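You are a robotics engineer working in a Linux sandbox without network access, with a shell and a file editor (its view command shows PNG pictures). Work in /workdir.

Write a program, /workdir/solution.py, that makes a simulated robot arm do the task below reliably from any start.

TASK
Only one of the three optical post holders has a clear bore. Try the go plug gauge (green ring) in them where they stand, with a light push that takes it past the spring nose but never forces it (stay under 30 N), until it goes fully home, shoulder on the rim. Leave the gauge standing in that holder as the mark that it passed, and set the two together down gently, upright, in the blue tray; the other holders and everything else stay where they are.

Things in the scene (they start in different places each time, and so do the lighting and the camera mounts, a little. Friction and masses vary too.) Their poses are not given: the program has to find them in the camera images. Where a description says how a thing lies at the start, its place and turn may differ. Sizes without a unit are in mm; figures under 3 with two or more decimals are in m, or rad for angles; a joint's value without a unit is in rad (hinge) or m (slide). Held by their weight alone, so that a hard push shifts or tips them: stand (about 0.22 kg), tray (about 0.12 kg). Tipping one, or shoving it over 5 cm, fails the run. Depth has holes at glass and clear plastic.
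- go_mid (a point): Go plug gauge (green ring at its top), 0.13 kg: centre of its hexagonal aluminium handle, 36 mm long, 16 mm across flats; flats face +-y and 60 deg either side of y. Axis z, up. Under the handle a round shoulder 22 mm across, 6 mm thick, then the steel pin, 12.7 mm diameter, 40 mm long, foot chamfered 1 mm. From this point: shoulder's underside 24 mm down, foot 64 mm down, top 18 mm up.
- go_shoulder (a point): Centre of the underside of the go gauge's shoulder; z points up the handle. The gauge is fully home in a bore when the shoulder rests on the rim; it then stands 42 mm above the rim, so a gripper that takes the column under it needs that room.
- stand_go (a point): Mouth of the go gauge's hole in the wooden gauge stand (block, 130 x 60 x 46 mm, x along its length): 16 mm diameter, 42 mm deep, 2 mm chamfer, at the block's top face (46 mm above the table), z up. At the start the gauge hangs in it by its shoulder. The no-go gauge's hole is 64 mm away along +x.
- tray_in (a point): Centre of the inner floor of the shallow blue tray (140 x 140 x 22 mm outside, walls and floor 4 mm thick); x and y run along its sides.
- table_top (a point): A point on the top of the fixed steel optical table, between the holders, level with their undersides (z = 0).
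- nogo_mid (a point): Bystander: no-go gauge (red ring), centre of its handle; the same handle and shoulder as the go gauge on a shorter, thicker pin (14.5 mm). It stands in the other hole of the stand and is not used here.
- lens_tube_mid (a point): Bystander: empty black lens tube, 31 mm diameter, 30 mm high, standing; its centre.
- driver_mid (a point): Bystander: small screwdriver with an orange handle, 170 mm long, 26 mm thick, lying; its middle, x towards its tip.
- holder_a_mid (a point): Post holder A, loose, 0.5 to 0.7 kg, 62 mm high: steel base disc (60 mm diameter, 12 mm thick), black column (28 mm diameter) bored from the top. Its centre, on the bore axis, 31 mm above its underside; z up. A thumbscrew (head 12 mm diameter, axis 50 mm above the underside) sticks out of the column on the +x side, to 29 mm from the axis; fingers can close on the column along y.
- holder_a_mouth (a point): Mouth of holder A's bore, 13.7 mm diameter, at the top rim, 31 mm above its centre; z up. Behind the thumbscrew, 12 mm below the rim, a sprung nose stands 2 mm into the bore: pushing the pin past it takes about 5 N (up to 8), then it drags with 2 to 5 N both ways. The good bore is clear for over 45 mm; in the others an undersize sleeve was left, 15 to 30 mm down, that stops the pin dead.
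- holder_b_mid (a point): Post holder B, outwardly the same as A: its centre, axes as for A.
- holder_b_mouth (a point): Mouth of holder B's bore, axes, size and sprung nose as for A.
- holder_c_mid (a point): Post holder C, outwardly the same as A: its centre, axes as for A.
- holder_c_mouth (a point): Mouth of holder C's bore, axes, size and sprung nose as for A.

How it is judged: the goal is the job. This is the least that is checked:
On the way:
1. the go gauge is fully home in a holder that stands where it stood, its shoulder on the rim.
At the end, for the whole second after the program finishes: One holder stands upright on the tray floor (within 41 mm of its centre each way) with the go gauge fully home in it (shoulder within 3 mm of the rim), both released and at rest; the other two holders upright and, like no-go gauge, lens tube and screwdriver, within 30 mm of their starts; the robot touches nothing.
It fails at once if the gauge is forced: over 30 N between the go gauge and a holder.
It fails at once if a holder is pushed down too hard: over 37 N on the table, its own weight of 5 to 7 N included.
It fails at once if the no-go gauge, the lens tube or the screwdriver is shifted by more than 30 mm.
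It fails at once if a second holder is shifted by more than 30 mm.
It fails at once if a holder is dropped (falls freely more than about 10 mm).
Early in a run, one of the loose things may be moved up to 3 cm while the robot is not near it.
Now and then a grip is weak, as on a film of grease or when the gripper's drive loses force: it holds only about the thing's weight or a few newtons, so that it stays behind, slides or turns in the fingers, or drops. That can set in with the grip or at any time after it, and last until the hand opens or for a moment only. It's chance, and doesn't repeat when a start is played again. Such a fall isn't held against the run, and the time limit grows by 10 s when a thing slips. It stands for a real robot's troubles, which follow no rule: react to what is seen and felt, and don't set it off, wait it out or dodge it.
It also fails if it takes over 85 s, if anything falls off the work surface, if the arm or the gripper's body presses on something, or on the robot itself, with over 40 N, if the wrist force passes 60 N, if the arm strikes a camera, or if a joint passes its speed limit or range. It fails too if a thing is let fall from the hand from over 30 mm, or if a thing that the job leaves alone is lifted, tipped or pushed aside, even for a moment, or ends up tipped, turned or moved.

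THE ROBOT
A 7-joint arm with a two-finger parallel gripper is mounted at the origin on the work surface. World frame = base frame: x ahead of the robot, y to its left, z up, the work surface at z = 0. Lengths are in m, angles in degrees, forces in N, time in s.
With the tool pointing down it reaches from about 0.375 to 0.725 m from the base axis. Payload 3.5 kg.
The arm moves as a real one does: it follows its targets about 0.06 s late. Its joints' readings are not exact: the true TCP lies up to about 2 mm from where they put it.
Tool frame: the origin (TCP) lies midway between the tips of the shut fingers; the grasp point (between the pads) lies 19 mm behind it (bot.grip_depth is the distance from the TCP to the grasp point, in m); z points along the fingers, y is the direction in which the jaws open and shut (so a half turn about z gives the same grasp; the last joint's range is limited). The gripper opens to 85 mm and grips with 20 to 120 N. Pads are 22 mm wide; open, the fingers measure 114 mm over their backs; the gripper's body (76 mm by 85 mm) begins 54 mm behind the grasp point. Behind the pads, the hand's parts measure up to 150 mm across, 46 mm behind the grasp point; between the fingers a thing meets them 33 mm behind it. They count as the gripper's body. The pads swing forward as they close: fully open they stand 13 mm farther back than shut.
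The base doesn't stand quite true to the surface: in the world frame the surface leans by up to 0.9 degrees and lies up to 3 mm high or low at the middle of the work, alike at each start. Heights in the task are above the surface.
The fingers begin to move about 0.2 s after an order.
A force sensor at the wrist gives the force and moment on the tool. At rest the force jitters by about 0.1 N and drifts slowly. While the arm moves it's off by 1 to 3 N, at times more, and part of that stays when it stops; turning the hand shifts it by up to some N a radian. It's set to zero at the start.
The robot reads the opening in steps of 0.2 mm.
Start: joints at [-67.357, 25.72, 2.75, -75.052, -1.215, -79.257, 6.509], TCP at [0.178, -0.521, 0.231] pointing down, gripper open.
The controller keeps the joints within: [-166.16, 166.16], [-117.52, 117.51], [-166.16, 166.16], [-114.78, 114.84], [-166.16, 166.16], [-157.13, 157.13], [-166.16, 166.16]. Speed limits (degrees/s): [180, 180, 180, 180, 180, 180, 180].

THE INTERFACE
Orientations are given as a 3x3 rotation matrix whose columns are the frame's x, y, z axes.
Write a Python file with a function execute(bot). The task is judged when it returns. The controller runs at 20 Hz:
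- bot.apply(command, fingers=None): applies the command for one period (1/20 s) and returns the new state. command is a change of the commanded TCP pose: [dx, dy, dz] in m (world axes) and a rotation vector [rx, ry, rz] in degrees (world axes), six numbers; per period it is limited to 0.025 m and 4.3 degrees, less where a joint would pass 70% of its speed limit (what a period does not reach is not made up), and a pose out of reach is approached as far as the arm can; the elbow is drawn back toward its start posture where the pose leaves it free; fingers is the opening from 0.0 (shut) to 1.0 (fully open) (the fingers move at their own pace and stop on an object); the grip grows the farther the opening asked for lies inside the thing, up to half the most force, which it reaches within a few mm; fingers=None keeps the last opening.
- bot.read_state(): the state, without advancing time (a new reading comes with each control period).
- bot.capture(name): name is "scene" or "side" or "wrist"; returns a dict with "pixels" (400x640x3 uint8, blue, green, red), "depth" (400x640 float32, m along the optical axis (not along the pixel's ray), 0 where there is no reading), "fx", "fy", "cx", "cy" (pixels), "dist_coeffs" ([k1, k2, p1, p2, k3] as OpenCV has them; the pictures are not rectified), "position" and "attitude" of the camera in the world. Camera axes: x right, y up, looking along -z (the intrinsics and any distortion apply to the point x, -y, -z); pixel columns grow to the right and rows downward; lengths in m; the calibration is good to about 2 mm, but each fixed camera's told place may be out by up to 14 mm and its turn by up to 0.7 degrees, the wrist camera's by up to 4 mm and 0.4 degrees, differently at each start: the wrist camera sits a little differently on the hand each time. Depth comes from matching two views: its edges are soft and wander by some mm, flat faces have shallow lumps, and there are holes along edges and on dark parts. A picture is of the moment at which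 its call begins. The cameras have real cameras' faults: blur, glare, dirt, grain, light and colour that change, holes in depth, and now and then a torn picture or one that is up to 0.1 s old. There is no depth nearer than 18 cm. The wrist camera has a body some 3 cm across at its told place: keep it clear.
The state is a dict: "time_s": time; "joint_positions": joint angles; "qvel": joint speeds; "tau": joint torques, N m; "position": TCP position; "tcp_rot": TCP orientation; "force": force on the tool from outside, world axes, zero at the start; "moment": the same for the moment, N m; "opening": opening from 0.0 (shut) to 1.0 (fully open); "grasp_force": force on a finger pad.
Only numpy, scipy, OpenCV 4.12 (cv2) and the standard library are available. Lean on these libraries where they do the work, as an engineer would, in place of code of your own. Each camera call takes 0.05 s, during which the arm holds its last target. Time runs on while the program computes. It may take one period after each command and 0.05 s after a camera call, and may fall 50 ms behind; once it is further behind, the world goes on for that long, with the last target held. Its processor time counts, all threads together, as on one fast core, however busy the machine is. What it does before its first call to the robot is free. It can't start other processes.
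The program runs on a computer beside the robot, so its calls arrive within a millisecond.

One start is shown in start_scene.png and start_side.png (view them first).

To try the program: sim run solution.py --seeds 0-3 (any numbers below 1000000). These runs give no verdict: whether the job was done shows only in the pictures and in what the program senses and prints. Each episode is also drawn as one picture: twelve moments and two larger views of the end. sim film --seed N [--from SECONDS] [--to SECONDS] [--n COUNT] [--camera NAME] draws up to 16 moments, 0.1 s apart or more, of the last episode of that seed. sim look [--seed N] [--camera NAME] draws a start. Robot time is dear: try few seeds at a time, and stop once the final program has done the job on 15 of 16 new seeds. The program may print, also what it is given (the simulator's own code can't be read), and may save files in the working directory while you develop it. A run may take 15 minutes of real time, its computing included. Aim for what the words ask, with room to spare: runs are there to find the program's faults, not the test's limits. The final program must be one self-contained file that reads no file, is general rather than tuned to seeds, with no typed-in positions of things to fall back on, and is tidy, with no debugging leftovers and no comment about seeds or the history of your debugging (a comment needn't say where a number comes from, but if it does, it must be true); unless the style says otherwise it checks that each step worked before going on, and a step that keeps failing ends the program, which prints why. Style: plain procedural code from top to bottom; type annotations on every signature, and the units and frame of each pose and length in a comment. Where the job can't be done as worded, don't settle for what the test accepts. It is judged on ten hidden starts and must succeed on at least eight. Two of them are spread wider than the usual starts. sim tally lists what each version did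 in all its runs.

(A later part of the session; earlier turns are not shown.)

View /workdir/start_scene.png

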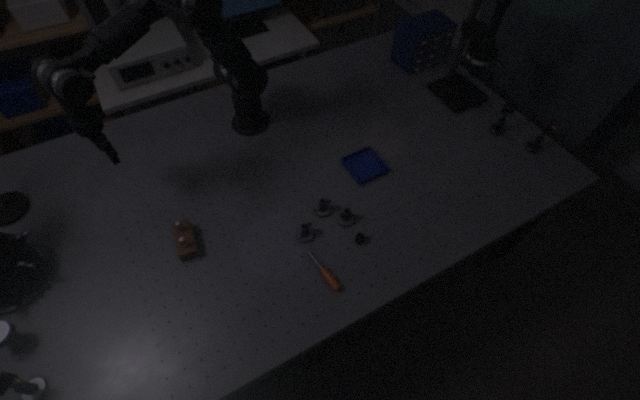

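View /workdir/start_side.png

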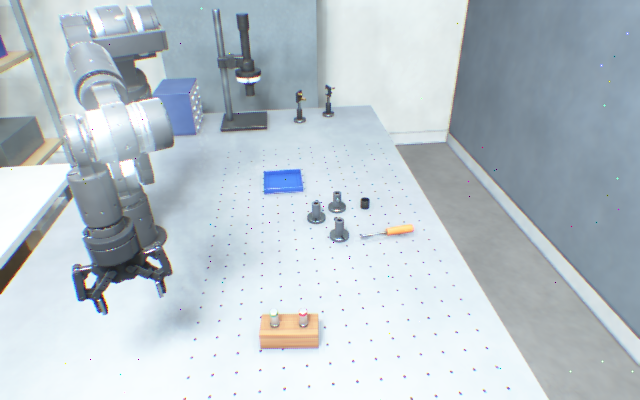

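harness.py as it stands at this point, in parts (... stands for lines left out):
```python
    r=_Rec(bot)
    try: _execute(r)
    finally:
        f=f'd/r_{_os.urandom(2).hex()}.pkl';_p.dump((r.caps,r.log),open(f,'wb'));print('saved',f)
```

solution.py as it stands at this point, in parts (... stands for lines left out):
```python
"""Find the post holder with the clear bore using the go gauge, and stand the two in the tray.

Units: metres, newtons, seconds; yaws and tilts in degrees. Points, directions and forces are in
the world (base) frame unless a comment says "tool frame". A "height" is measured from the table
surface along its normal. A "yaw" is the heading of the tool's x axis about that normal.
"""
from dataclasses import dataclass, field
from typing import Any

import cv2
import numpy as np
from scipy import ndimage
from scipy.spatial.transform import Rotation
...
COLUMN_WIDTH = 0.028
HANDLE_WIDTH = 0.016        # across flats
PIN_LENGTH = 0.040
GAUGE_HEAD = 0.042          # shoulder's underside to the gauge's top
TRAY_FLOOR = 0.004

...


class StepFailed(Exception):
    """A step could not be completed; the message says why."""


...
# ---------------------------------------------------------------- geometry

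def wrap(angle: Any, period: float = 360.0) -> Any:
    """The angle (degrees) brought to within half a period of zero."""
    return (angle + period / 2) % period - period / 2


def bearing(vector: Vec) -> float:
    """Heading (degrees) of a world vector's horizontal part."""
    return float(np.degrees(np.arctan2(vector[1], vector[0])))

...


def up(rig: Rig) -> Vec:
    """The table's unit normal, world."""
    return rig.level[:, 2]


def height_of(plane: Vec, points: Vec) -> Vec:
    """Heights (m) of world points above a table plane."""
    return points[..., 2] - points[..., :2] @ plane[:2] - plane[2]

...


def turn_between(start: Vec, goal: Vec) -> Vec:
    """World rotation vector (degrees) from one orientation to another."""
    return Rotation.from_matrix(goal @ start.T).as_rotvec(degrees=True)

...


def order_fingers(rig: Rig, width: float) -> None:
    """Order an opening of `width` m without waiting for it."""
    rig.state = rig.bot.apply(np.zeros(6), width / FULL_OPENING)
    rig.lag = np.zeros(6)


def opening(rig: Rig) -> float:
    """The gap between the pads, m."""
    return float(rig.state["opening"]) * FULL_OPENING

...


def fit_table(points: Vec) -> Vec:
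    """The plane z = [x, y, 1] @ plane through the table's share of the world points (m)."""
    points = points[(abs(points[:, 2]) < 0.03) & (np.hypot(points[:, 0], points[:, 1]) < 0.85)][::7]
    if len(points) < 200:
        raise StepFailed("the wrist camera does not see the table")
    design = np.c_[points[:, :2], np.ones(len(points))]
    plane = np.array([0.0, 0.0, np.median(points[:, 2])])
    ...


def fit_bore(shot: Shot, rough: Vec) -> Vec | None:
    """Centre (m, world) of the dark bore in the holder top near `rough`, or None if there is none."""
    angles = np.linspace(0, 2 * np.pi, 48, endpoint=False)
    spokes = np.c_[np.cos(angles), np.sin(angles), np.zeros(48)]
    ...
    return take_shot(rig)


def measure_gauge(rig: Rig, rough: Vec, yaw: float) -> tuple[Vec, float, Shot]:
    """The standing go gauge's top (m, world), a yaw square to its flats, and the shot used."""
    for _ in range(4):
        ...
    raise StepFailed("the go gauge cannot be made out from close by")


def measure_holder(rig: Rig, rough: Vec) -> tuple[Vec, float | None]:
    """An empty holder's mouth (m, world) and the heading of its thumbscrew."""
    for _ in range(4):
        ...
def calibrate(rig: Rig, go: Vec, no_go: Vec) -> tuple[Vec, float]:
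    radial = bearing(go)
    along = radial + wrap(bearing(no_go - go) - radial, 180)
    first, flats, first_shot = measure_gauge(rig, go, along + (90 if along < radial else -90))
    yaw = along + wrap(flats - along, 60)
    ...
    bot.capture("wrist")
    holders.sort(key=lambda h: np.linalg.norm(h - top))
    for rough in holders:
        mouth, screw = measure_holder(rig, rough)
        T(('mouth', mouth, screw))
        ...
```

```bash
cd /workdir; cat > solution.py <<'E'
"""Find the post holder with the clear bore using the go gauge, and stand the two in the tray.

Plan: survey the table with the wrist camera; calibrate that camera on the gauge (two views and a
touch); try the gauge in one holder after another with a force-limited push; carry the holder that
takes it low over the table to the tray. Every grip is watched, and made again if it slips.

Units: metres, newtons, seconds, degrees. Points, directions and forces are in the world (base)
frame unless a comment says "tool frame". A "height" is measured from the table along its normal.
The tool's "yaw" is the heading of its x axis about that normal; its "pitch" swings the fingers
from straight down toward that heading.
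"""
from dataclasses import dataclass, field
from typing import Any

import cv2
import numpy as np
from scipy import ndimage
from scipy.spatial import cKDTree
from scipy.spatial.transform import Rotation

Vec = np.ndarray
Shot = dict[str, Any]

PERIOD = 0.05                   # s, control period
FULL_OPENING = 0.085            # m
TRIES = 4                       # attempts at a step before giving up

# Sizes of the things, m.
HOLDER_HEIGHT = 0.062
HANDLE_WIDTH = 0.016            # across flats
RING_RADIUS = 0.0097
PIN_LENGTH = 0.040
GAUGE_HEAD = 0.042              # shoulder's underside to the gauge's top
RING_TO_FOOT = 0.078
TRAY_FLOOR = 0.004

# How they are viewed and held, m along the table's normal.
VIEW_GAP = 0.085                # TCP above a feature during a close look
GAUGE_GRIP = 0.0085             # TCP above the shoulder's underside
FOOT = GAUGE_GRIP + PIN_LENGTH  # TCP above the held gauge's foot
COLUMN_GRIP = 0.014             # TCP below the held holder's rim
TRAVEL_HEIGHT = 0.150           # TCP height at which the held gauge clears everything
HOME_DEPTH = 0.036              # a pin this deep has passed where any sleeve could be
SLIP_LIMIT = 0.002              # a slide in the fingers beyond this calls for a new grip

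# Finger openings, m.
AROUND_HANDLE = 0.034
SHUT_ON_HANDLE = 0.008
AROUND_COLUMN = 0.042
SHUT_ON_COLUMN = 0.0235         # wider than the shoulder: a slipped grip cannot pull the gauge out

# Forces, N.
TOUCH = 3.0
PUSH = 12.0                     # more than the spring nose needs, far less than would force the gauge

# Share of the position error (world x, y, z) added to each command.
TRIM_FREE = np.array([0.25, 0.25, 0.25])
TRIM_CONTACT = np.array([0.3, 0.3, 0.0])


class StepFailed(Exception):
    """A step could not be completed; the message says why."""


@dataclass
class Rig:
    """The robot, its present target and what has been learnt about its set-up."""
    bot: Any
    state: dict[str, Any]       # latest reading
    position: Vec               # TCP target, m, world
    rotation: Vec               # tool's target orientation, world
    yaw: float                  # the same as yaw and pitch, degrees
    pitch: float = 0.0
    lag: Vec = field(default_factory=lambda: np.zeros(6))       # normal lag behind the target, m and degrees, world
    plane: Vec = field(default_factory=lambda: np.zeros(3))     # table: z = [x, y, 1] @ plane, m, world
    level: Vec = field(default_factory=lambda: np.eye(3))       # turns world z onto the table's normal
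    camera: Vec = field(default_factory=lambda: np.zeros(3))    # wrist camera's told place, m, tool frame
    offset: Vec = field(default_factory=lambda: np.zeros(3))    # error of that place, m, tool frame
    rays: Vec | None = None     # every second pixel's ray at unit depth, camera frame


@dataclass
class Gauge:
    """Where the go gauge is."""
    stand: Vec                  # mouth of its hole in the stand, m, world
    stand_heading: float        # from that hole toward the no-go gauge, degrees
    seat: Vec | None            # mouth of the hole it stands in, m, world; None while it is out
    ring: float | None = None   # its ring's place when gripped, m along tool z


# ---------------------------------------------------------------- geometry

def wrap(angle: float, period: float = 360.0) -> float:
    """The angle (degrees) brought to within half a period of zero."""
    return (angle + period / 2) % period - period / 2


def bearing(vector: Vec) -> float:
    """Heading (degrees) of a world vector's horizontal part."""
    return float(np.degrees(np.arctan2(vector[1], vector[0])))


def toward(heading: float) -> Vec:
    """The horizontal world unit vector with the given heading (degrees)."""
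    return np.array([np.cos(np.radians(heading)), np.sin(np.radians(heading)), 0.0])


def apart(first: Vec, second: Vec) -> Vec:
    """Horizontal distance (m) between world points."""
    return np.linalg.norm((first - second)[..., :2], axis=-1)


def facing(rig: Rig, yaw: float, pitch: float = 0.0) -> Vec:
    """The tool's world orientation for a yaw and pitch (degrees)."""
    turn = Rotation.from_euler("yz", [-pitch, yaw], degrees=True).as_matrix()
    return rig.level @ turn @ np.diag([1.0, -1.0, -1.0])


def turn_between(start: Vec, goal: Vec) -> Vec:
    """World rotation vector (degrees) from one orientation to another."""
    return Rotation.from_matrix(goal @ start.T).as_rotvec(degrees=True)


def up(rig: Rig) -> Vec:
    """The table's unit normal, world."""
    return rig.level[:, 2]


def height_of(plane: Vec, points: Vec) -> Vec:
    """Heights (m) of world points above a table plane."""
    return points[..., 2] - points[..., :2] @ plane[:2] - plane[2]


def at_height(rig: Rig, point: Vec, height: float) -> Vec:
    """The world point (m) at the given height on the table's normal through `point`."""
    return point + up(rig) * (height - height_of(rig.plane, point))


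def tcp_above(rig: Rig, point: Vec) -> float:
    """How far (m) the TCP now is above a world point."""
    return float((rig.state["position"] - point) @ up(rig))


# ---------------------------------------------------------------- motion

def step(rig: Rig, position: Vec, trim: Vec = TRIM_FREE) -> None:
    """Run one period toward a TCP position (m, world) and the rig's yaw and pitch."""
    rotation = facing(rig, rig.yaw, rig.pitch)
    change = np.r_[position - rig.position, turn_between(rig.rotation, rotation)]
    error = np.r_[rig.position - rig.state["position"],
                  turn_between(rig.state["tcp_rot"], rig.rotation)] - rig.lag
    correction = np.r_[trim * np.clip(error[:3], -0.01, 0.01), 0.15 * np.clip(error[3:], -3, 3)]
    rig.state = rig.bot.apply(change + correction)
    rig.position, rig.rotation, rig.lag = position, rotation, 1.1 * change


def pause(rig: Rig, seconds: float, trim: Vec = TRIM_FREE) -> Vec:
    """Hold the target; return the median wrist force (N, world) meanwhile."""
    forces = []
    for _ in range(round(seconds / PERIOD)):
        step(rig, rig.position, trim)
        forces.append(rig.state["force"])
    return np.median(forces, axis=0)


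def ease(seconds: float) -> Vec:
    """Shares of the way, one per period, for a motion that starts and stops smoothly."""
    count = int(np.ceil(seconds / PERIOD))
    time = np.arange(1, count + 1) / count
    return time ** 2 * (3 - 2 * time)


def move(rig: Rig, position: Vec, yaw: float | None = None, pitch: float = 0.0,
         speed: float = 0.4) -> None:
    """Go straight to a TCP position (m, world), yaw and pitch, at no more than `speed` m/s.

    The yaw turns the way that keeps the last joint within its range.
    """
    start = np.r_[rig.position, rig.yaw, rig.pitch]
    yaw = rig.yaw if yaw is None else bearing(position) + wrap(yaw - bearing(position))
    change = np.r_[position, yaw, pitch] - start
    distance, angle = np.linalg.norm(change[:3]), np.linalg.norm(change[3:])
    for share in ease(max(1.5 * distance / speed, 1.5 * angle / 78, np.sqrt(5 * distance), 0.1)):
        pose = start + change * share
        rig.yaw, rig.pitch = pose[3:]
        step(rig, pose[:3])


def rise_to(rig: Rig, height: float) -> None:
    """Bring the TCP straight up to at least `height` m."""
    if height_of(rig.plane, rig.position) < height - 0.005:
        move(rig, at_height(rig, rig.position, height), pitch=rig.pitch)


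def settle(rig: Rig, tolerance: float = 0.0004) -> None:
    """Wait, for up to a second, until the TCP stays within `tolerance` m of its target."""
    quiet = 0
    for _ in range(20):
        step(rig, rig.position)
        quiet = quiet + 1 if np.linalg.norm(rig.state["position"] - rig.position) < tolerance else 0
        if quiet == 3:
            return


def feel_down(rig: Rig, distance: float, speed: float, force: float, tare: Vec) -> bool:
    """Descend up to `distance` m at `speed` m/s; True if stopped by `force` N more than `tare`.

    Gives way to side forces by up to 2 mm, so that a chamfer can guide a pin.
    """
    given = np.zeros(3)
    for _ in range(int(np.ceil(distance / (speed * PERIOD)))):
        side = (rig.state["force"] - tare) * [1, 1, 0]
        size = np.linalg.norm(side)
        give = side / size * 0.00005 * min(size - 2, 3) if size > 2 else np.zeros(3)
        if np.linalg.norm(given + give) > 0.002:
            give = np.zeros(3)
        given += give
        step(rig, rig.position + give - up(rig) * speed * PERIOD, TRIM_CONTACT)
        if (rig.state["force"] - tare) @ up(rig) > force:
            step(rig, rig.position, TRIM_CONTACT)       # a lone high reading is not a contact
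            if (rig.state["force"] - tare) @ up(rig) > 0.7 * force:
                return True
    return False


def ease_off(rig: Rig, tare: Vec) -> None:
    """Take the load off after a contact, and make the TCP's present height its target."""
    for _ in range(16):
        load = (rig.state["force"] - tare) @ up(rig)
        if load < TOUCH:
            break
        step(rig, rig.position + up(rig) * min(0.0007, 0.00007 * load), TRIM_CONTACT)
    rig.position = rig.position + up(rig) * tcp_above(rig, rig.position)
    rig.lag = np.zeros(6)


def creep_up(rig: Rig, distance: float) -> None:
    """Rise by `distance` m from a crawl: the joints stick on reversing, and a fast start kicks sideways."""
    speed = 0.003
    while distance > 0:
        rise = min(speed * PERIOD, distance)
        step(rig, rig.position + up(rig) * rise)
        distance -= rise
        speed = min(speed * 1.17, 0.05)


def opening(rig: Rig) -> float:
    """The gap between the pads, m."""
    return float(rig.state["opening"]) * FULL_OPENING


def order_fingers(rig: Rig, width: float) -> None:
    """Order an opening of `width` m without waiting for it."""
    rig.state = rig.bot.apply(np.zeros(6), width / FULL_OPENING)
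    rig.lag = np.zeros(6)


def set_fingers(rig: Rig, width: float) -> None:
    """Order an opening of `width` m and wait until the fingers have stopped."""
    order_fingers(rig, width)
    pause(rig, 0.25, TRIM_CONTACT)
    gaps = [opening(rig)]
    while len(gaps) < 3 or (abs(gaps[-1] - gaps[-3]) > 0.0003 and len(gaps) < 40):
        step(rig, rig.position, TRIM_CONTACT)
        gaps.append(opening(rig))


def holds_handle(rig: Rig) -> bool:
    """Whether the fingers are stopped at the width of the gauge's handle."""
    return 0.012 < opening(rig) < 0.020


def holds_column(rig: Rig) -> bool:
    """Whether the fingers are stopped at the width of a holder's column."""
    return 0.025 < opening(rig) < 0.030


# ---------------------------------------------------------------- seeing

def fit_table(points: Vec) -> Vec:
    """The plane z = [x, y, 1] @ plane through the table's share of the world points (m)."""
    points = points[(abs(points[:, 2]) < 0.03) & (np.hypot(points[:, 0], points[:, 1]) < 0.9)][::7]
    if len(points) < 100:
        raise StepFailed("the wrist camera does not see the table")
    design = np.c_[points[:, :2], np.ones(len(points))]
    plane = np.array([0.0, 0.0, np.median(points[:, 2])])
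    for band in (0.012, 0.005, 0.003, 0.002):
        near = abs(height_of(plane, points)) < band
        plane = np.linalg.lstsq(design[near], points[near, 2], rcond=None)[0]
    return plane


def take_picture(rig: Rig) -> Shot:
    """A wrist picture, with the camera's place corrected and the tool's world pose added."""
    shot = dict(rig.bot.capture("wrist"), tcp=rig.state["position"], tool=rig.state["tcp_rot"])
    rig.camera = shot["tool"].T @ (shot["position"] - shot["tcp"])
    shot["position"] = shot["position"] - shot["tool"] @ rig.offset
    shot["white"] = np.median(shot["pixels"][:240:8, ::8].reshape(-1, 3), axis=0) + 1
    return shot


def take_shot(rig: Rig) -> Shot:
    """A wrist picture with the table's plane and world points (m), their heights and colours added."""
    shot = take_picture(rig)
    if rig.rays is None:
        rows, columns = np.indices(shot["depth"].shape, dtype=np.float32)[:, ::2, ::2]
        matrix = np.array([[shot["fx"], 0, shot["cx"]], [0, shot["fy"], shot["cy"]], [0, 0, 1]])
        flat = cv2.undistortPoints(np.dstack([columns, rows]).reshape(-1, 1, 2), matrix,
                                   np.asarray(shot["dist_coeffs"])).reshape(-1, 2)
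        rig.rays = np.c_[flat[:, 0], -flat[:, 1], -np.ones(len(flat))]
    depth = shot["depth"][::2, ::2].ravel()
    valid = depth > 0
    points = (rig.rays[valid] * depth[valid, None]) @ shot["attitude"].T + shot["position"]
    colours = shot["pixels"][::2, ::2].reshape(-1, 3)[valid] / shot["white"]
    shot["plane"] = fit_table(points)
    heights = height_of(shot["plane"], points)
    radius = np.hypot(points[:, 0], points[:, 1])
    keep = (radius > 0.22) & (radius < 0.85) & (heights > -0.004) & (heights < 0.15)
    shot.update(points=points[keep], heights=heights[keep], colours=colours[keep])
    return shot


def colours_at(shot: Shot, points: Vec) -> Vec:
    """Colours (BGR, the table being about 1) that a picture shows at a 2-D array of world points (m)."""
    local = (points.reshape(-1, 3) - shot["position"]) @ shot["attitude"] * [1, -1, -1]
    x, y = local[:, 0] / local[:, 2], local[:, 1] / local[:, 2]
    k1, k2, p1, p2, k3 = shot["dist_coeffs"]
    r2 = x * x + y * y
    radial = 1 + r2 * (k1 + r2 * (k2 + r2 * k3))
    column = shot["fx"] * (x * radial + 2 * p1 * x * y + p2 * (r2 + 2 * x * x)) + shot["cx"]
    row = shot["fy"] * (y * radial + 2 * p2 * x * y + p1 * (r2 + 2 * y * y)) + shot["cy"]
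    pixels = np.c_[column, row].astype(np.float32).reshape(*points.shape[:2], 2)
    return cv2.remap(shot["pixels"].astype(np.float32), pixels, None, cv2.INTER_LINEAR) / shot["white"]


def greenness(colours: Vec) -> Vec:
    """How much green exceeds blue and red, relative to the brightness."""
    return (colours[..., 1] - (colours[..., 0] + colours[..., 2]) / 2) / (colours.mean(axis=-1) + 0.1)


def clusters(points: Vec, least: int) -> list[Vec]:
    """Indices of the groups of at least `least` world points (m) that touch from above, largest first."""
    if len(points) == 0:
        return []
    cells = ((points[:, :2] - points[:, :2].min(axis=0)) / 0.003).astype(int)
    grid = np.zeros(cells.max(axis=0) + 1, np.uint8)
    grid[cells[:, 0], cells[:, 1]] = 1
    count, labels = cv2.connectedComponents(cv2.dilate(grid, np.ones((3, 3), np.uint8)))
    labels = labels[cells[:, 0], cells[:, 1]]
    groups = [np.flatnonzero(labels == label) for label in range(1, count)]
    return sorted((group for group in groups if len(group) >= least), key=len, reverse=True)


def find_tops(shot: Shot, lowest: float, highest: float) -> list[tuple[Vec, float]]:
    """Small upright things of a height in the given range (m): top (m, world) and green-over-red tint."""
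    tall = shot["heights"] > 0.054
    points, heights, colours = shot["points"][tall], shot["heights"][tall], shot["colours"][tall]
    tops = []
    for group in clusters(points, 12):
        height = np.percentile(heights[group], 85)
        face = points[group[heights[group] > height - 0.004]]
        top = np.median(face, axis=0)
        if lowest < height < highest and 0.004 < np.percentile(apart(face, top), 80) < 0.022:
            head = colours[group[heights[group] > height - 0.010]]
            tops.append((top, float(np.mean((head[:, 1] - head[:, 2]) / (head.sum(axis=1) + 0.1)))))
    return tops


def find_holders(shot: Shot) -> list[Vec]:
    """Tops (m, world) of the empty holders in a shot."""
    return [top for top, _ in find_tops(shot, HOLDER_HEIGHT - 0.005, HOLDER_HEIGHT + 0.006)]


def find_gauges(shot: Shot) -> list[Vec]:
    """Tops (m, world) of the standing gauges in a shot, the greenest first."""
    return [top for top, _ in sorted(find_tops(shot, 0.078, 0.15), key=lambda found: -found[1])]


def find_tray(shot: Shot) -> Vec | None:
    """Centre of the tray's floor (m, world), or None unless the shot shows the whole tray."""
    blue = (shot["colours"][:, 0] > 1.3 * shot["colours"][:, 2] + 0.05) & (shot["heights"] < 0.028)
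    points, heights = shot["points"][blue], shot["heights"][blue]
    for group in clusters(points, 200):
        centre, sides, _ = cv2.minAreaRect((points[group, :2] * 1000).astype(np.float32))
        if 130 < min(sides) and max(sides) < 160:
            return np.r_[np.array(centre) / 1000, np.mean(points[group, 2] - heights[group]) + TRAY_FLOOR]
    return None


def fit_bore(shot: Shot, rough: Vec) -> Vec | None:
    """Centre (m, world) of the dark bore in the holder top near `rough`, or None if there is none."""
    spokes = np.array([toward(heading) for heading in np.arange(0, 360, 7.5)])
    design = np.c_[spokes[:, :2], np.ones(len(spokes))]
    radii = np.arange(0.003, 0.0105, 0.0001)
    centre = rough.copy()
    for _ in range(4):
        light = colours_at(shot, centre + spokes[:, None] * radii[None, :, None]).mean(axis=2)
        light = ndimage.gaussian_filter1d(light, 2, axis=1)
        dark, rim = np.median(light[:, :8]), np.median(light[:, -8:])
        edge = radii[0] + 0.0001 * (light < dark + 0.4 * (rim - dark)).sum(axis=1)
        good = np.ones(len(spokes), bool)
        for _ in range(3):
            circle = np.linalg.lstsq(design[good], edge[good], rcond=None)[0]
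            misfit = abs(design @ circle - edge)
            good = misfit < max(0.0002, 2 * np.median(misfit))
        centre[:2] += circle[:2]
    found = 0.0055 < circle[2] < 0.008 and np.median(misfit) < 0.0006 and dark < 0.8 * rim
    return centre if found else None


def fit_hexagon(shot: Shot, rough: Vec) -> tuple[Vec, float] | None:
    """Centre (m, world) of the go gauge's top near `rough`, and a yaw that squares the pads to its flats.

    Matches the six green slivers of the ring that show around the hexagon; None if they are absent.
    """
    cell, margin = 0.0002, 20       # m per cell of the overhead patch; cells searched each way
    x, y = np.meshgrid(*[np.arange(-75, 76) * cell] * 2)
    green = greenness(colours_at(shot, rough + np.dstack([x, y, 0 * x]))).astype(np.float32)
    x, y = x[margin:-margin, margin:-margin], y[margin:-margin, margin:-margin]
    ring = np.clip((RING_RADIUS - np.hypot(x, y)) / 0.0006 + 0.5, 0, 1)
    matches = []
    for yaw in range(0, 60, 3):
        normals = np.radians(yaw + np.array([90, 150, 210]))
        reach = np.max([abs(x * np.cos(normal) + y * np.sin(normal)) for normal in normals], axis=0)
        slivers = ring * np.clip((reach - HANDLE_WIDTH / 2) / 0.0006 + 0.5, 0, 1)
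        template = cv2.GaussianBlur(slivers.astype(np.float32), (0, 0), 2)
        _, score, _, place = cv2.minMaxLoc(cv2.matchTemplate(green, template, cv2.TM_CCOEFF_NORMED))
        matches.append((score, yaw, place))
    score, yaw, place = max(matches)
    return (rough + np.r_[(np.array(place) - margin) * cell, 0], float(yaw)) if score > 0.5 else None


def find_thumbscrew(shot: Shot, mouth: Vec) -> float | None:
    """Heading (degrees) from a holder's mouth (m, world) to its thumbscrew, or None if it is not seen."""
    radius = apart(shot["points"], mouth)
    head = (radius > 0.019) & (radius < 0.031) & (abs(shot["points"][:, 2] - mouth[2] + 0.009) < 0.006)
    return bearing(np.median(shot["points"][head] - mouth, axis=0)) if head.sum() >= 10 else None


def find_ring_in_hand(rig: Rig) -> float | None:
    """Where the green ring shows between the fingers (m along tool z), or None if it does not."""
    readings = []
    z, y = np.meshgrid(np.arange(-0.055, 0.02, 0.0005), np.linspace(-0.005, 0.003, 9), indexing="ij")
    strip = np.dstack([np.sqrt(RING_RADIUS ** 2 - y * y), y, z])    # the handle's near side, tool frame
    for _ in range(TRIES):
        shot = take_picture(rig)
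        colours = colours_at(shot, strip @ shot["tool"].T + shot["tcp"]).mean(axis=1)
        green = ndimage.gaussian_filter1d(greenness(colours), 2)
        peak = int(green.argmax())
        if green[peak] - np.median(green) > 0.05:
            weights = np.clip(green - green[peak] / 2, 0, None) * (abs(z[:, 0] - z[peak, 0]) < 0.008)
            readings.append(float(np.average(z[:, 0], weights=weights)))
        if len(readings) > 1 and abs(readings[-1] - readings[-2]) < 0.001:
            return float(np.mean(readings[-2:]))
    return None


def find_lying_ring(shot: Shot) -> Vec | None:
    """The green ring's centre (m, world) if the go gauge lies on the table, else None."""
    colours = shot["colours"]
    green = (greenness(colours) > 0.12) & (colours[:, 1] > 1.1 * colours[:, [0, 2]].max(axis=1))
    points = shot["points"][green & (shot["heights"] > 0.006) & (shot["heights"] < 0.040)]
    groups = clusters(points, 4)
    return np.mean(points[groups[0]], axis=0) if groups else None


def fit_lying_gauge(shot: Shot, ring: Vec) -> tuple[Vec, Vec] | None:
    """The lying gauge's foot (m, world) and unit axis from foot to top, given its ring; None if unclear."""
    near = (apart(shot["points"], ring) < 0.09) & (shot["heights"] > 0.008) & (shot["heights"] < 0.040)
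    points = shot["points"][near] - ring

    def frame(heading: float) -> tuple[Vec, Vec]:
        """The points' distances (m) along and to the left of a heading (degrees) from the ring."""
        return points @ toward(heading), points @ toward(heading + 90)

    def likeness(heading: float) -> int:
        """Stretches of the gauge's length that are raised on the line, less those raised beside it."""
        along, across = frame(heading)
        span = (along > 0.008) & (along < 0.076)
        line, flanks = span & (abs(across) < 0.003), span & (abs(abs(across) - 0.017) < 0.003)
        return 2 * len(set(along[line] // 0.004)) - len(set(along[flanks] // 0.004))

    heading = float(max(range(0, 360, 3), key=likeness))
    for _ in range(2):
        along, across = frame(heading)
        handle = (along > 0.004) & (along < 0.028) & (abs(across) < 0.012)
        pin = (along > 0.046) & (along < 0.074) & (abs(across) < 0.010)
        if min(handle.sum(), pin.sum()) < 20:
            return None
        centres = []
        for part, radius in ((handle, 0.0086), (pin, 0.00635)):
            ridge = points[part & (points[:, 2] > np.percentile(points[part, 2], 90) - 0.004)]
            centres.append(np.r_[ridge[:, :2].mean(axis=0), np.percentile(ridge[:, 2], 75) - radius])
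        heading = bearing(centres[1] - centres[0])
    axis = (centres[0] - centres[1]) / np.linalg.norm(centres[0] - centres[1])
    to_ring = -centres[0][:2] @ axis[:2] / (axis[:2] @ axis[:2])
    return ring + centres[0] + axis * (to_ring - RING_TO_FOOT), axis


def look_from_above(rig: Rig, point: Vec, yaw: float, gap: float = VIEW_GAP) -> None:
    """Put the camera right over a world point (m), the TCP `gap` m higher, as near `yaw` as reach allows."""
    def tcp_for(view_yaw: float) -> Vec:
        """The TCP position (m, world) for the view at this yaw."""
        return point + up(rig) * gap - facing(rig, view_yaw) @ (rig.camera * [1, 1, 0])

    def reachable(view_yaw: float) -> bool:
        """Whether that position is within reach and the last joint within its range."""
        tcp = tcp_for(view_yaw)
        return 0.39 < np.hypot(tcp[0], tcp[1]) < 0.74 and abs(wrap(view_yaw - bearing(tcp))) < 140

    choices = (yaw + change for change in sorted(range(-180, 180, 15), key=abs))
    yaw = next(filter(reachable, choices), bearing(point))
    move(rig, tcp_for(yaw), yaw)
    settle(rig, 0.0008)


def look_from_high(rig: Rig, point: Vec, height: float) -> Shot:
    """A wide shot centred on a world point (m), taken with the TCP `height` m up."""
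    radius = np.clip(np.hypot(point[0], point[1]) - 0.03, 0.40, 0.62)
    heading = bearing(point)
    yaw = heading + float(np.clip(wrap(rig.yaw - heading), -20, 20))
    move(rig, toward(heading) * radius + [0, 0, height], yaw)
    pause(rig, 0.25)
    return take_shot(rig)


def measure_gauge(rig: Rig, rough: Vec, yaw: float) -> tuple[Vec, float, Shot] | None:
    """The standing go gauge's top (m, world) near `rough`, a yaw square to its flats, and the shot.

    Two shots must agree; None if they never do.
    """
    look_from_above(rig, rough, yaw)
    earlier = None
    for _ in range(2 * TRIES):
        shot = take_shot(rig)
        top = next((top for top in find_gauges(shot) if apart(top, rough) < 0.06), None)
        if top is not None and np.linalg.norm(top - rough) > 0.010:
            rough = top
            look_from_above(rig, rough, rig.yaw)
        elif top is not None and (fit := fit_hexagon(shot, top)) is not None:
            if earlier is not None and apart(fit[0], earlier) < 0.0005:
                return (fit[0] + earlier) / 2, fit[1], shot
            earlier = fit[0]
    return None


def measure_holder(rig: Rig, rough: Vec, gap: float) -> Vec | None:
    """An empty holder's mouth (m, world) near `rough`, seen with the TCP `gap` m above it.

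    Two shots must agree; None if they never do.
    """
    look_from_above(rig, rough, bearing(rough), gap)
    earlier = None
    for _ in range(2 * TRIES):
        shot = take_shot(rig)
        top = next((top for top in find_holders(shot) if apart(top, rough) < 0.05), None)
        if top is not None and apart(top, rough) > 0.012:
            rough = top
            look_from_above(rig, rough, rig.yaw, gap)
        elif top is not None and (mouth := fit_bore(shot, top)) is not None:
            if earlier is not None and apart(mouth, earlier) < 0.0005:
                return (mouth + earlier) / 2
            earlier = mouth
    return None


# ---------------------------------------------------------------- getting ready

def survey(rig: Rig) -> tuple[list[Vec], list[Vec], Vec, list[Shot]]:
    """Sweep the reach from high up: holder tops, go and no-go tops and tray (m, world), and the shots."""
    shots: list[Shot] = []
    for headings, pitch in (((-32, 0, 32), 16), ((40, 0, -40), 30), ((-45, 0, 45), 0)):
        for heading in headings:
            move(rig, toward(heading) * 0.46 + [0, 0, 0.42], heading, pitch)
            pause(rig, 0.25)
            shots.append(take_shot(rig))
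        rig.plane = np.median([shot["plane"] for shot in shots], axis=0)
        holders, gauges, tray = [], [], None
        for shot in shots:
            for top in find_holders(shot):
                holders = [other for other in holders if apart(other, top) > 0.05] + [top]
            pair = find_gauges(shot)
            if len(pair) == 2 and abs(apart(*pair) - 0.064) < 0.012:
                gauges = pair
            seen = find_tray(shot)
            tray = tray if seen is None else seen
        if len(holders) == 3 and gauges and tray is not None:
            return holders, gauges, tray, shots
    raise StepFailed(f"the survey found {len(holders)} holders, {len(gauges)} gauges "
                     f"and {'no' if tray is None else 'the'} tray")


def calibrate(rig: Rig, top: Vec, stand_heading: float) -> tuple[Vec, float]:
    """Find the camera's sideways error and the table's lean from two views of the gauge.

    Errors fixed to the hand turn with it between the views, and the scene does not. Returns the
    gauge's top (m, world) and a gripping yaw with the jaws across the stand.
    """
    along = bearing(top) + wrap(stand_heading - bearing(top), 180)
    for _ in range(TRIES):
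        first = measure_gauge(rig, top, along + (90 if along < bearing(top) else -90))
        if first is None:
            continue
        top, yaw = first[0], along + wrap(first[1] - along, 60)
        second = measure_gauge(rig, top, yaw if abs(yaw - rig.yaw) > 50 else 2 * yaw - rig.yaw)
        if second is None:
            continue
        tool = second[2]["tool"]
        turn = (first[2]["tool"] - tool)[:2, :2]
        if np.linalg.norm(turn, 2) < 0.5:
            along = bearing(top)
            continue
        offset = np.r_[np.linalg.solve(turn, (first[0] - second[0])[:2]), 0]
        skew = np.linalg.solve(turn, (first[2]["plane"] - second[2]["plane"])[:2])
        slope = second[2]["plane"][:2] - tool[:2, :2] @ skew
        if np.linalg.norm(offset) < 0.008:
            rig.offset = offset
            rig.level = Rotation.from_rotvec([slope[1], -slope[0], 0]).as_matrix()
            return second[0] - tool @ offset, yaw
    raise StepFailed("no two consistent close views of the go gauge")


def touch_stand(rig: Rig, top: Vec, yaw: float) -> Vec:
    """Feel for the stand beside the gauge, which gives the camera's error in height.

    Takes the gauge's top and returns the mouth of its hole (m, world).
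    """
    seen = top - up(rig) * GAUGE_HEAD
    move(rig, top + up(rig) * 0.010, yaw)
    move(rig, seen + up(rig) * 0.008)
    tare = pause(rig, 0.25)
    if not feel_down(rig, 0.018, 0.010, TOUCH, tare):
        raise StepFailed("the stand is not felt where it was seen")
    error = tcp_above(rig, seen) + 0.001    # at this opening the fingertips are 1 mm behind the TCP
    rig.offset = rig.offset + [0, 0, error]
    ease_off(rig, tare)
    return seen + up(rig) * error


# ---------------------------------------------------------------- handling the gauge

def slide_in_hand(rig: Rig, gauge: Gauge) -> float | None:
    """How far (m) the gauge has slid down in the fingers since it was gripped; None if it is gone."""
    if not holds_handle(rig):
        return None
    ring = None if gauge.ring is None else find_ring_in_hand(rig)
    return 0.0 if ring is None else ring - gauge.ring


def close_on_gauge(rig: Rig, gauge: Gauge, top: Vec, yaw: float, pitch: float = 0.0) -> None:
    """With the open fingers over or around the handle, grip the gauge whose top is at `top` (m, world)."""
    move(rig, top + facing(rig, yaw, pitch)[:, 2] * (GAUGE_HEAD - GAUGE_GRIP), yaw, pitch)
    settle(rig)
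    set_fingers(rig, SHUT_ON_HANDLE)
    gauge.ring = find_ring_in_hand(rig)


def draw_out(rig: Rig, gauge: Gauge) -> bool:
    """Pull the gripped gauge out of its hole. If it slips, leave it standing there and return False."""
    if holds_handle(rig):
        tare = rig.state["force"]
        lift = max(FOOT - 0.007 - tcp_above(rig, gauge.seat), 0.0)      # the foot stays in the hole
        creep_up(rig, lift)
        slide = slide_in_hand(rig, gauge)
        if slide is not None and abs(slide) < SLIP_LIMIT:
            move(rig, at_height(rig, rig.position, TRAVEL_HEIGHT), pitch=rig.pitch)
            gauge.seat = None
            return True
        if slide is not None and feel_down(rig, lift - slide, 0.02, 2 * TOUCH, tare):
            ease_off(rig, tare)
    print("The gauge slipped; gripping it again.")
    set_fingers(rig, AROUND_HANDLE)
    return False


def enter_hole(rig: Rig, above: Vec, search: float, tare: Vec) -> bool:
    """Lower the held pin 6 mm into a hole; `above` is the TCP (m, world) that puts the foot at its mouth.

    If the foot lands on the rim, places `search` m around are tried.
    """
    for shift in [np.zeros(3)] + [toward(rig.yaw + turn) * search for turn in (0, 180, 60, 240, 120, 300)]:
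        if shift.any():
            move(rig, above + shift + up(rig) * 0.003, pitch=rig.pitch)
            settle(rig)
        if not feel_down(rig, tcp_above(rig, above) + 0.006, 0.010, 2.5 * TOUCH, tare):
            return True
        ease_off(rig, tare)
        creep_up(rig, 0.003)
        if not holds_handle(rig):
            break
    return False


def put_in_stand(rig: Rig, gauge: Gauge, foot: Vec, yaw: float, pitch: float) -> None:
    """Stand the held gauge, its foot at `foot` (m, tool frame), in the stand and let go of it."""
    above = gauge.stand - facing(rig, yaw, pitch) @ foot
    move(rig, above + up(rig) * 0.075, yaw, pitch)
    move(rig, above + up(rig) * 0.010, yaw, pitch)
    settle(rig)
    tare = pause(rig, 0.15)
    if holds_handle(rig) and enter_hole(rig, above, 0.005, tare):
        if feel_down(rig, PIN_LENGTH - 0.008, 0.025, 2 * TOUCH, tare):
            ease_off(rig, tare)
        gauge.seat = gauge.stand
    elif holds_handle(rig):
        raise StepFailed("the gauge does not go back into the stand")
    set_fingers(rig, AROUND_HANDLE)
    move(rig, rig.position + up(rig) * 0.05, pitch=pitch)


def stand_gauge_up(rig: Rig, gauge: Gauge, ring: Vec) -> None:
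    """Pick up the lying gauge, whose ring is near `ring` (m, world), and put it back in the stand."""
    look_from_above(rig, ring, rig.yaw, 0.13)
    shot = take_shot(rig)
    ring = find_lying_ring(shot)
    fit = None if ring is None else fit_lying_gauge(shot, ring)
    if fit is None:
        return
    foot, axis = fit
    handle = foot + axis * 0.064
    # With the gauge's top toward tool x, the camera stays above the hand as the gauge is turned upright.
    yaw = bearing(handle) + float(np.clip(wrap(bearing(axis) - bearing(handle)), -150, 150))
    pitch = -15.0
    finger = facing(rig, yaw, pitch)[:, 2]
    move(rig, handle - finger * 0.085, yaw, pitch)
    move(rig, handle, yaw, pitch, 0.15)
    tare = pause(rig, 0.25)
    if feel_down(rig, 0.022, 0.010, TOUCH, tare):
        ease_off(rig, tare)
    creep_up(rig, 0.002)
    settle(rig)
    set_fingers(rig, SHUT_ON_HANDLE)
    incline = np.arcsin(axis @ up(rig))
    axis = rig.level @ (toward(yaw) * np.cos(incline) + [0, 0, np.sin(incline)])
    foot = rig.state["tcp_rot"].T @ (handle - axis * 0.064 - rig.state["position"]) * [1, 0, 1]
    rise_to(rig, TRAVEL_HEIGHT + 0.03)
    if not holds_handle(rig):
        return
    # The hand comes in nearly level from the stand's outer side, the no-go gauge ahead of it.
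    side = np.sign(gauge.stand[1])
    across = side * wrap(bearing(gauge.stand) - gauge.stand_heading) + 70
    put_in_stand(rig, gauge, foot, bearing(gauge.stand) - side * min(across, 80),
                 pitch + 90 - np.degrees(incline))


def search_for_gauge(rig: Rig, gauge: Gauge, holes: list[Vec]) -> None:
    """Look for the dropped gauge: note which of the holes (m, world) it stands in, or stand it up."""
    start = rig.position
    for place, height in ((start, 0.26), (start + toward(bearing(start)) * 0.1, 0.34),
                          (start - toward(bearing(start)) * 0.1, 0.34)):
        shot = look_from_high(rig, place, height)
        gauge.seat = next((hole for hole in holes for top in find_gauges(shot)
                           if apart(hole, top) < 0.015), None)
        if gauge.seat is not None:
            return
        ring = find_lying_ring(shot)
        if ring is not None:
            stand_gauge_up(rig, gauge, ring)
            return


def regrip_gauge(rig: Rig, gauge: Gauge) -> bool:
    """Find the gauge in its hole and grip it along its axis; False if it does not stand there."""
    rise_to(rig, TRAVEL_HEIGHT)
    found = measure_gauge(rig, gauge.seat + up(rig) * (GAUGE_HEAD + 0.008), bearing(gauge.seat))
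    if found is None:
        gauge.seat = None
        return False
    top, flats, _ = found
    square_to = gauge.stand_heading if gauge.seat is gauge.stand else rig.yaw
    yaw = bearing(top) + wrap(square_to + wrap(flats - square_to, 60) - bearing(top), 180)
    proud = (top - gauge.seat) @ up(rig) - GAUGE_HEAD
    pitch = 0.0
    if proud > 0.004:       # not resting on its shoulder, it leans about the middle of the pin's buried part
        pivot = gauge.seat - up(rig) * (PIN_LENGTH - proud) / 2
        lean = facing(rig, yaw).T @ (pivot - top)
        pitch = float(np.clip(np.degrees(np.arctan2(lean[0], lean[2])), -4, 4))
    move(rig, top + up(rig) * 0.010, yaw, pitch)
    close_on_gauge(rig, gauge, top, yaw, pitch)
    if pitch:
        move(rig, gauge.seat + up(rig) * tcp_above(rig, gauge.seat), speed=0.01)
    return True


def fetch_gauge(rig: Rig, gauge: Gauge, holders: list[Vec]) -> None:
    """Get the gauge back into the fingers and clear of its hole, wherever it has got to."""
    for _ in range(TRIES):
        if opening(rig) < AROUND_HANDLE - 0.002:
            set_fingers(rig, AROUND_HANDLE)
        if gauge.seat is None:
            rise_to(rig, TRAVEL_HEIGHT)
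            search_for_gauge(rig, gauge, holders + [gauge.stand])
        if gauge.seat is not None and regrip_gauge(rig, gauge) and draw_out(rig, gauge):
            return
    raise StepFailed("the gauge cannot be got back into the fingers")


def push_in(rig: Rig, gauge: Gauge, mouth: Vec, force: float) -> float | None:
    """Push the held gauge into the bore at `mouth` (m, world) with `force` N at most.

    Returns how deep (m) the pin went, or None if it was lost or did not enter.
    """
    slide = slide_in_hand(rig, gauge)
    if slide is None:
        return None
    above = mouth + up(rig) * (FOOT + slide)
    move(rig, above + up(rig) * 0.008)
    settle(rig, 0.0006)
    tare = pause(rig, 0.15)
    if not holds_handle(rig) or not enter_hole(rig, above, 0.0018, tare):
        return None
    gauge.seat = mouth
    stopped = feel_down(rig, PIN_LENGTH + slide, 0.010, force, tare)
    depth = FOOT - tcp_above(rig, mouth)
    ease_off(rig, tare)
    slide = slide_in_hand(rig, gauge)
    return depth + slide if stopped and slide is not None else None


def find_clear_holder(rig: Rig, gauge: Gauge, holders: list[Vec]) -> Vec:
    """Try the gauge in the holders (tops, m, world) until it goes home; leave it there, return that mouth."""
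    for force in (PUSH, 1.4 * PUSH):
        for index in range(len(holders)):
            for _ in range(TRIES):
                if not holds_handle(rig):
                    fetch_gauge(rig, gauge, holders)
                slide = slide_in_hand(rig, gauge) or 0.0
                mouth = measure_holder(rig, holders[index], VIEW_GAP + max(slide, 0.0))
                if mouth is None:
                    continue
                holders[index] = mouth
                depth = push_in(rig, gauge, mouth, force)
                if depth is not None:
                    break
                print("The try did not go through; starting it again.")
                if gauge.seat is not None:
                    set_fingers(rig, AROUND_HANDLE)
                elif holds_handle(rig):     # it may have turned in the fingers: the stand rights it
                    rise_to(rig, TRAVEL_HEIGHT + 0.02)
                    foot = np.array([0, 0, FOOT + (slide_in_hand(rig, gauge) or 0.0)])
                    put_in_stand(rig, gauge, foot, gauge.stand_heading, 0.0)
            else:
                raise StepFailed(f"the gauge cannot be got into holder {index + 1}")
            print(f"Holder {index + 1}: the pin stops {depth * 1000:.1f} mm down.")
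            if depth > HOME_DEPTH:
                set_fingers(rig, AROUND_COLUMN)
                return mouth
            draw_out(rig, gauge)
    raise StepFailed("the gauge goes home in none of the holders")


# ---------------------------------------------------------------- handling the holder

def inspect_holder(rig: Rig, gauge: Gauge, mouth: Vec, floor: float) -> tuple[Vec, float]:
    """Look at the holder near `mouth` (m, world), standing `floor` m up, and see that the gauge is home.

    Presses the gauge home if it is not. Returns the mouth and a yaw with the jaws clear of the thumbscrew.
    """
    for _ in range(TRIES):
        rise_to(rig, TRAVEL_HEIGHT)
        found = measure_gauge(rig, mouth + up(rig) * GAUGE_HEAD, rig.yaw)
        if found is None:
            continue
        top, flats, shot = found
        proud = float(height_of(shot["plane"], top)) - floor - HOLDER_HEIGHT - GAUGE_HEAD
        mouth = top - up(rig) * (GAUGE_HEAD + proud)
        if proud > 0.002:
            print(f"The gauge stands {proud * 1000:.1f} mm proud; pressing it home.")
            yaw = rig.yaw + wrap(flats - rig.yaw, 60)
            move(rig, top + up(rig) * 0.010, yaw)
            close_on_gauge(rig, gauge, top, yaw)
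            tare = pause(rig, 0.15, TRIM_CONTACT)
            feel_down(rig, proud + 0.005, 0.010, PUSH, tare)
            ease_off(rig, tare)
            set_fingers(rig, AROUND_COLUMN)
        elif (screw := find_thumbscrew(shot, mouth)) is not None:
            return mouth, bearing(mouth) + wrap(screw - bearing(mouth), 180)
    raise StepFailed("the holder is not seen upright with the gauge home in it")


def look_at_tray(rig: Rig, rough: Vec, shots: list[Shot]) -> Vec:
    """The tray's floor centre (m, world) as it is now; the new shots are added to `shots`."""
    rise_to(rig, TRAVEL_HEIGHT)
    for height in (0.27, 0.33, 0.39):
        shots.append(look_from_high(rig, rough, height))
        tray = find_tray(shots[-1])
        if tray is not None:
            return tray
    raise StepFailed("the tray is no longer seen")


def plan_carry(start: Vec, goal: Vec, obstacles: Vec) -> tuple[Vec, float]:
    """A low way from `start` to `goal` around the obstacle points (m, world).

    Returns the middle control point of a quadratic Bezier curve, and the height (m) at which to
    carry the holder's underside: just over the tray's wall, or over everything if there is no way.
    """
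    shifts = np.mgrid[-0.3:0.301:0.03, -0.3:0.301:0.03, 0:1].reshape(3, -1).T
    controls = (start + goal) / 2 + shifts
    share = np.linspace(0, 1, 40)[None, :, None]
    ways = ((1 - share) ** 2 * start + 2 * share * (1 - share) * controls[:, None] + share ** 2 * goal)[..., :2]
    cells = np.unique(np.round(obstacles[:, :2] / 0.004), axis=0) * 0.004
    room = cKDTree(cells).query(ways, distance_upper_bound=0.07)[0].clip(max=0.065)
    needed = min(0.048, room[0, 0] - 0.002, room[0, -1] - 0.002)
    radius = np.linalg.norm(ways, axis=2)
    in_reach = ((radius > min(0.38, radius[0, 0], radius[0, -1]) - 0.001)
                & (radius < max(0.72, radius[0, 0], radius[0, -1]) + 0.001))
    usable = (in_reach & (room > max(needed, 0.036))).all(axis=1)
    if not usable.any():
        return (start + goal) / 2, 0.11
    cost = np.linalg.norm(np.diff(ways, axis=1), axis=2).sum(axis=1) - 6 * room.min(axis=1)
    return controls[np.argmin(np.where(usable, cost, np.inf))], 0.035


def lift_holder(rig: Rig, mouth: Vec, yaw: float) -> Vec | None:
    """Grip the column below `mouth` (m, world) and lift it 5 mm.

    Returns the empty hand's force reading (N, world), or None if the holder stayed behind.
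    """
    move(rig, mouth + up(rig) * (GAUGE_HEAD + 0.010), yaw)
    move(rig, mouth + up(rig) * 0.006, speed=0.12)
    settle(rig, 0.001)
    tare = pause(rig, 0.15)
    if feel_down(rig, 0.006 + COLUMN_GRIP, 0.02, 2 * TOUCH, tare):
        ease_off(rig, tare)
        creep_up(rig, 0.002)
    pause(rig, 0.15)
    set_fingers(rig, SHUT_ON_COLUMN)
    creep_up(rig, 0.005)
    weight = (tare - pause(rig, 0.25)) @ up(rig)
    return tare if holds_column(rig) and weight > 4.5 else None


def carry(rig: Rig, tray: Vec, control: Vec, height: float, tare: Vec) -> bool:
    """Carry the holder along a planned curve, `height` m up, to over the tray; False if it is lost."""
    lift = up(rig) * (height + HOLDER_HEIGHT - COLUMN_GRIP)
    start = at_height(rig, rig.position, 0.0) + lift
    control, goal = at_height(rig, control, 0.0) + lift, tray - up(rig) * TRAY_FLOOR + lift
    length = (apart(start, control) + apart(control, goal) + apart(start, goal)) / 2
    way = [rig.position + (start - rig.position) * share for share in ease(0.5 + 10 * height)]
    way += [(1 - share) ** 2 * start + 2 * share * (1 - share) * control + share ** 2 * goal
            for share in ease(0.5 + length / 0.13)]
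    light = 0
    for position in way:
        step(rig, position)
        light = light + 1 if (tare - rig.state["force"]) @ up(rig) < 2.5 else 0
        if light == 2 or not holds_column(rig):
            return False
    return True


def set_down(rig: Rig, tare: Vec, clear: float) -> None:
    """Lower the holder, the first `clear` m briskly, until its weight is off the hand, and let go."""
    move(rig, rig.position - up(rig) * clear, speed=0.1)
    room = height_of(rig.plane, rig.position) - (HOLDER_HEIGHT - COLUMN_GRIP) + 0.004
    if holds_column(rig):
        feel_down(rig, room, 0.010, 5.0, tare - up(rig) * 7.0)
    set_fingers(rig, AROUND_COLUMN)


def put_in_tray(rig: Rig, gauge: Gauge, mouth: Vec, tray: Vec, shots: list[Shot]) -> None:
    """Move the holder at `mouth`, gauge and all, to the tray near `tray` (m, world) and check the result."""
    tray = look_at_tray(rig, tray, shots)
    obstacles = np.concatenate([shot["points"][shot["heights"] > 0.027] for shot in shots])
    obstacles = obstacles[(apart(obstacles, mouth) > 0.04) & (apart(obstacles, tray) > 0.06)]
    for _ in range(TRIES + 1):
        in_tray = apart(mouth, tray) < 0.055
        mouth, yaw = inspect_holder(rig, gauge, mouth, TRAY_FLOOR if in_tray else 0.0)
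        if apart(mouth, tray) < 0.025:
            return
        control, height = plan_carry(mouth, tray, obstacles)
        tare = lift_holder(rig, mouth, yaw)
        if tare is None:
            print("The holder stayed behind; gripping it again.")
            set_fingers(rig, AROUND_COLUMN)
        elif carry(rig, tray, control, height, tare):
            set_down(rig, tare, height - TRAY_FLOOR - COLUMN_GRIP)
        else:
            print("The holder slipped; gripping it again.")
            order_fingers(rig, FULL_OPENING if not holds_column(rig) else SHUT_ON_COLUMN)
            pause(rig, 0.3)
            set_down(rig, tare, 0.0)
        mouth = at_height(rig, rig.position, HOLDER_HEIGHT)
    raise StepFailed("the holder cannot be got into the tray")


# ---------------------------------------------------------------- the job

def execute(bot: Any) -> None:
    """Do the job; if a step keeps failing, stop and print why."""
    state = bot.read_state()
    rig = Rig(bot, state, state["position"], state["tcp_rot"], bearing(state["tcp_rot"][:, 0]))
    try:
        holders, (go, no_go), tray, shots = survey(rig)
        stand_heading = bearing(no_go - go)
        order_fingers(rig, AROUND_HANDLE)
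        top, yaw = calibrate(rig, go, stand_heading)
        stand = touch_stand(rig, top, yaw)

        gauge = Gauge(stand, stand_heading, seat=stand)
        close_on_gauge(rig, gauge, stand + up(rig) * GAUGE_HEAD, yaw)
        draw_out(rig, gauge)
        holders.sort(key=lambda holder: apart(holder, stand))
        mouth = find_clear_holder(rig, gauge, holders)

        put_in_tray(rig, gauge, mouth, tray, shots)
        print("Done: the holder stands in the tray with the gauge home.")
    except StepFailed as failure:
        print(f"Stopped: {failure}.")
E
cat > harness.py <<'E'

import pickle as _p, os as _os, builtins as _b
np.set_printoptions(precision=4,suppress=True,linewidth=160)
_execute=execute
_R=[None]
def print(*a): _b.print(f"{_R[0].b.read_state()['time_s']:.1f}",*a)
def _tr(name,fmt=lambda r:r):
    f=globals()[name]
    def g(*a,**k):
        r=f(*a,**k);print(name,fmt(r));return r
    globals()[name]=g
_tr('survey',lambda r:(len(r[3]),[np.round(x[:2],3).tolist() for x in r[0]+r[1]+[r[2]]]))
_tr('measure_gauge',lambda r:r and (r[0],r[1],round(float(height_of(r[2]['plane'],r[0])),4)))
for _n in ('touch_stand','measure_holder','look_at_tray','plan_carry','carry','enter_hole','draw_out','fit_lying_gauge','find_lying_ring'): _tr(_n)
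_tr('slide_in_hand',lambda r:r and round(r*1e3,1))
class _Rec:
    def __init__(s,bot): s.b=bot;s.log=[];s.caps=[];s.grip_depth=bot.grip_depth
    def apply(s,c,fingers=None):
        r=s.b.apply(c,fingers);s.log.append((np.array(c),fingers,r));return r
    def read_state(s): return s.b.read_state()
    def capture(s,n):
        st=s.b.read_state();c=s.b.capture(n);s.caps.append((n,c,st));return c
def execute(bot):
    r=_R[0]=_Rec(bot)
    try: _execute(r)
    finally:
        f=f'd/r_{_os.urandom(2).hex()}.pkl';_p.dump((r.caps,r.log),open(f,'wb'));print('saved',f)
E
cat solution.py harness.py > dev.py; sim run dev.py --seeds 7-10
```

```text
seed 7: stopped at 53.22 s: the program stopped with an error, or used up its computing time (53.22 s, 0.22 s of it while the program computed)
  peaks (forces smoothed over 0.04 s; joint_speed as a share of its limit): {'wrist_N': 15.65, 'joint_speed': 0.43}
  printed:
    Traceback (most recent call last):
      File "/workdir/dev.py", line 1036, in execute
        f=f'd/r_{_os.urandom(2).hex()}.pkl';_p.dump((r.caps,r.log),open(f,'wb'));print('saved',f)
                                            ~~~~~~~^^^^^^^^^^^^^^^^^^^^^^^^^^^^^
    OSError: [Errno 27] File too large
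    4.9 survey (3, [[0.602, -0.035], [0.45, 0.247], [0.478, 0.013], [0.58, 0.314], [0.64, 0.338], [0.515, -0.367]])
    7.2 measure_gauge (array([0.5838, 0.3131, 0.0861]), 21.0, 0.0879)
    9.6 measure_gauge (array([0.5832, 0.3165, 0.0866]), 21.0, 0.0879)
    12.5 touch_stand [0.586  0.3146 0.045 ]
    15.6 slide_in_hand -1.3
    16.1 draw_out True
    16.3 slide_in_hand -1.8
    18.2 measure_holder [0.4541 0.2463 0.0598]
    18.3 slide_in_hand 0.1
    20.8 enter_hole True
    23.8 slide_in_hand -2.0
    23.8 Holder 1: the pin stops 26.3 mm down.
    25.0 slide_in_hand -1.6
    25.5 draw_out True
    25.6 slide_in_hand -1.7
    27.3 measure_holder [0.4758 0.0064 0.0624]
    27.4 slide_in_hand -0.2
    29.8 enter_hole True
    33.8 slide_in_hand -0.2
    33.8 Holder 2: the pin stops 40.2 mm down.
    36.7 look_at_tray [ 0.4977 -0.3742  0.0092]
    39.2 measure_gauge (array([0.4752, 0.008 , 0.1043]), 3.0, 0.1039)
    39.2 plan_carry (array([ 0.4868, -0.1834,  0.0358]), 0.035)
    48.4 carry True
    53.2 measure_gauge (array([ 0.4962, -0.3732,  0.1124]), 3.0, 0.1079)
    53.2 Done: the holder stands in the tray with the gauge home.
seed 8: ran (14.3 s)
  peaks (forces smoothed over 0.04 s; joint_speed as a share of its limit): {'wrist_N': 1.99, 'joint_speed': 0.51}
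  printed:
    13.0 Stopped: the survey found 4 holders, 2 gauges and the tray.
    13.0 saved d/r_418c.pkl
seed 9: ran (47.64 s, 0.34 s of it while the program computed)
  peaks (forces smoothed over 0.04 s; joint_speed as a share of its limit): {'wrist_N': 13.18, 'joint_speed': 0.46}
  printed:
    4.7 survey (3, [[0.638, -0.06], [0.539, 0.052], [0.417, 0.117], [0.337, -0.374], [0.399, -0.366], [0.604, 0.278]])
    7.7 measure_gauge (array([ 0.3343, -0.3761,  0.0911]), 12.0, 0.0879)
    9.8 measure_gauge (array([ 0.3348, -0.3776,  0.0907]), 12.0, 0.0879)
    12.6 touch_stand [ 0.3358 -0.3773  0.0483]
    15.9 slide_in_hand -0.1
    16.5 draw_out True
    16.6 slide_in_hand 0.5
    18.7 measure_holder [ 0.6395 -0.0602  0.0654]
    18.8 slide_in_hand 1.5
    24.2 enter_hole True
    28.7 slide_in_hand 1.5
    28.7 Holder 1: the pin stops 42.5 mm down.
    31.5 look_at_tray [0.6018 0.2783 0.0037]
    33.8 measure_gauge (array([ 0.6377, -0.0604,  0.1072]), 54.0, 0.1038)
    33.9 plan_carry (array([0.62  , 0.1087, 0.0345]), 0.035)
    42.0 carry True
    46.2 measure_gauge (array([0.6011, 0.279 , 0.1076]), 54.0, 0.1078)
    46.2 Done: the holder stands in the tray with the gauge home.
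    46.3 saved d/r_b099.pkl
seed 10: ran (52.65 s, 0.45 s of it while the program computed)
  peaks (forces smoothed over 0.04 s; joint_speed as a share of its limit): {'wrist_N': 14.51, 'joint_speed': 0.46}
  printed:
    4.9 survey (3, [[0.584, -0.136], [0.674, -0.032], [0.47, 0.154], [0.512, -0.309], [0.57, -0.337], [0.622, 0.194]])
    9.1 measure_gauge (array([ 0.5206, -0.3171,  0.0898]), 30.0, 0.0878)
    11.1 measure_gauge (array([ 0.5146, -0.3135,  0.0893]), 30.0, 0.0878)
    13.5 touch_stand [ 0.5162 -0.3191  0.0502]
    16.8 slide_in_hand -0.2
    17.3 draw_out True
    17.5 slide_in_hand -1.9
    19.3 measure_holder [ 0.5858 -0.1413  0.0654]
    19.4 slide_in_hand 0.0
    22.1 enter_hole True
    24.3 slide_in_hand -0.3
    24.3 Holder 1: the pin stops 19.2 mm down.
    25.3 slide_in_hand -0.3
    25.8 draw_out True
    25.9 slide_in_hand -1.7
    27.4 measure_holder [ 0.68   -0.037   0.0657]
    27.5 slide_in_hand -0.1
    30.2 enter_hole True
    34.5 slide_in_hand -0.0
    34.5 Holder 2: the pin stops 41.3 mm down.
    37.2 look_at_tray [0.6224 0.1925 0.0049]
    39.2 measure_gauge (array([ 0.6796, -0.0378,  0.1075]), 57.0, 0.1036)
    39.2 plan_carry (array([0.6213, 0.077 , 0.0354]), 0.035)
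    46.8 carry True
    51.3 measure_gauge (array([0.6206, 0.1933, 0.1088]), 57.0, 0.1077)
    51.3 Done: the holder stands in the tray with the gauge home.
    51.4 saved d/r_5b45.pkl
seed 7 drawn, picture: /workdir/pics/film_12_7.png
seed 8 drawn, picture: /workdir/pics/film_12_8.png
seed 9 drawn, picture: /workdir/pics/film_12_9.png
seed 10 drawn, picture: /workdir/pics/film_12_10.png
4 run
```

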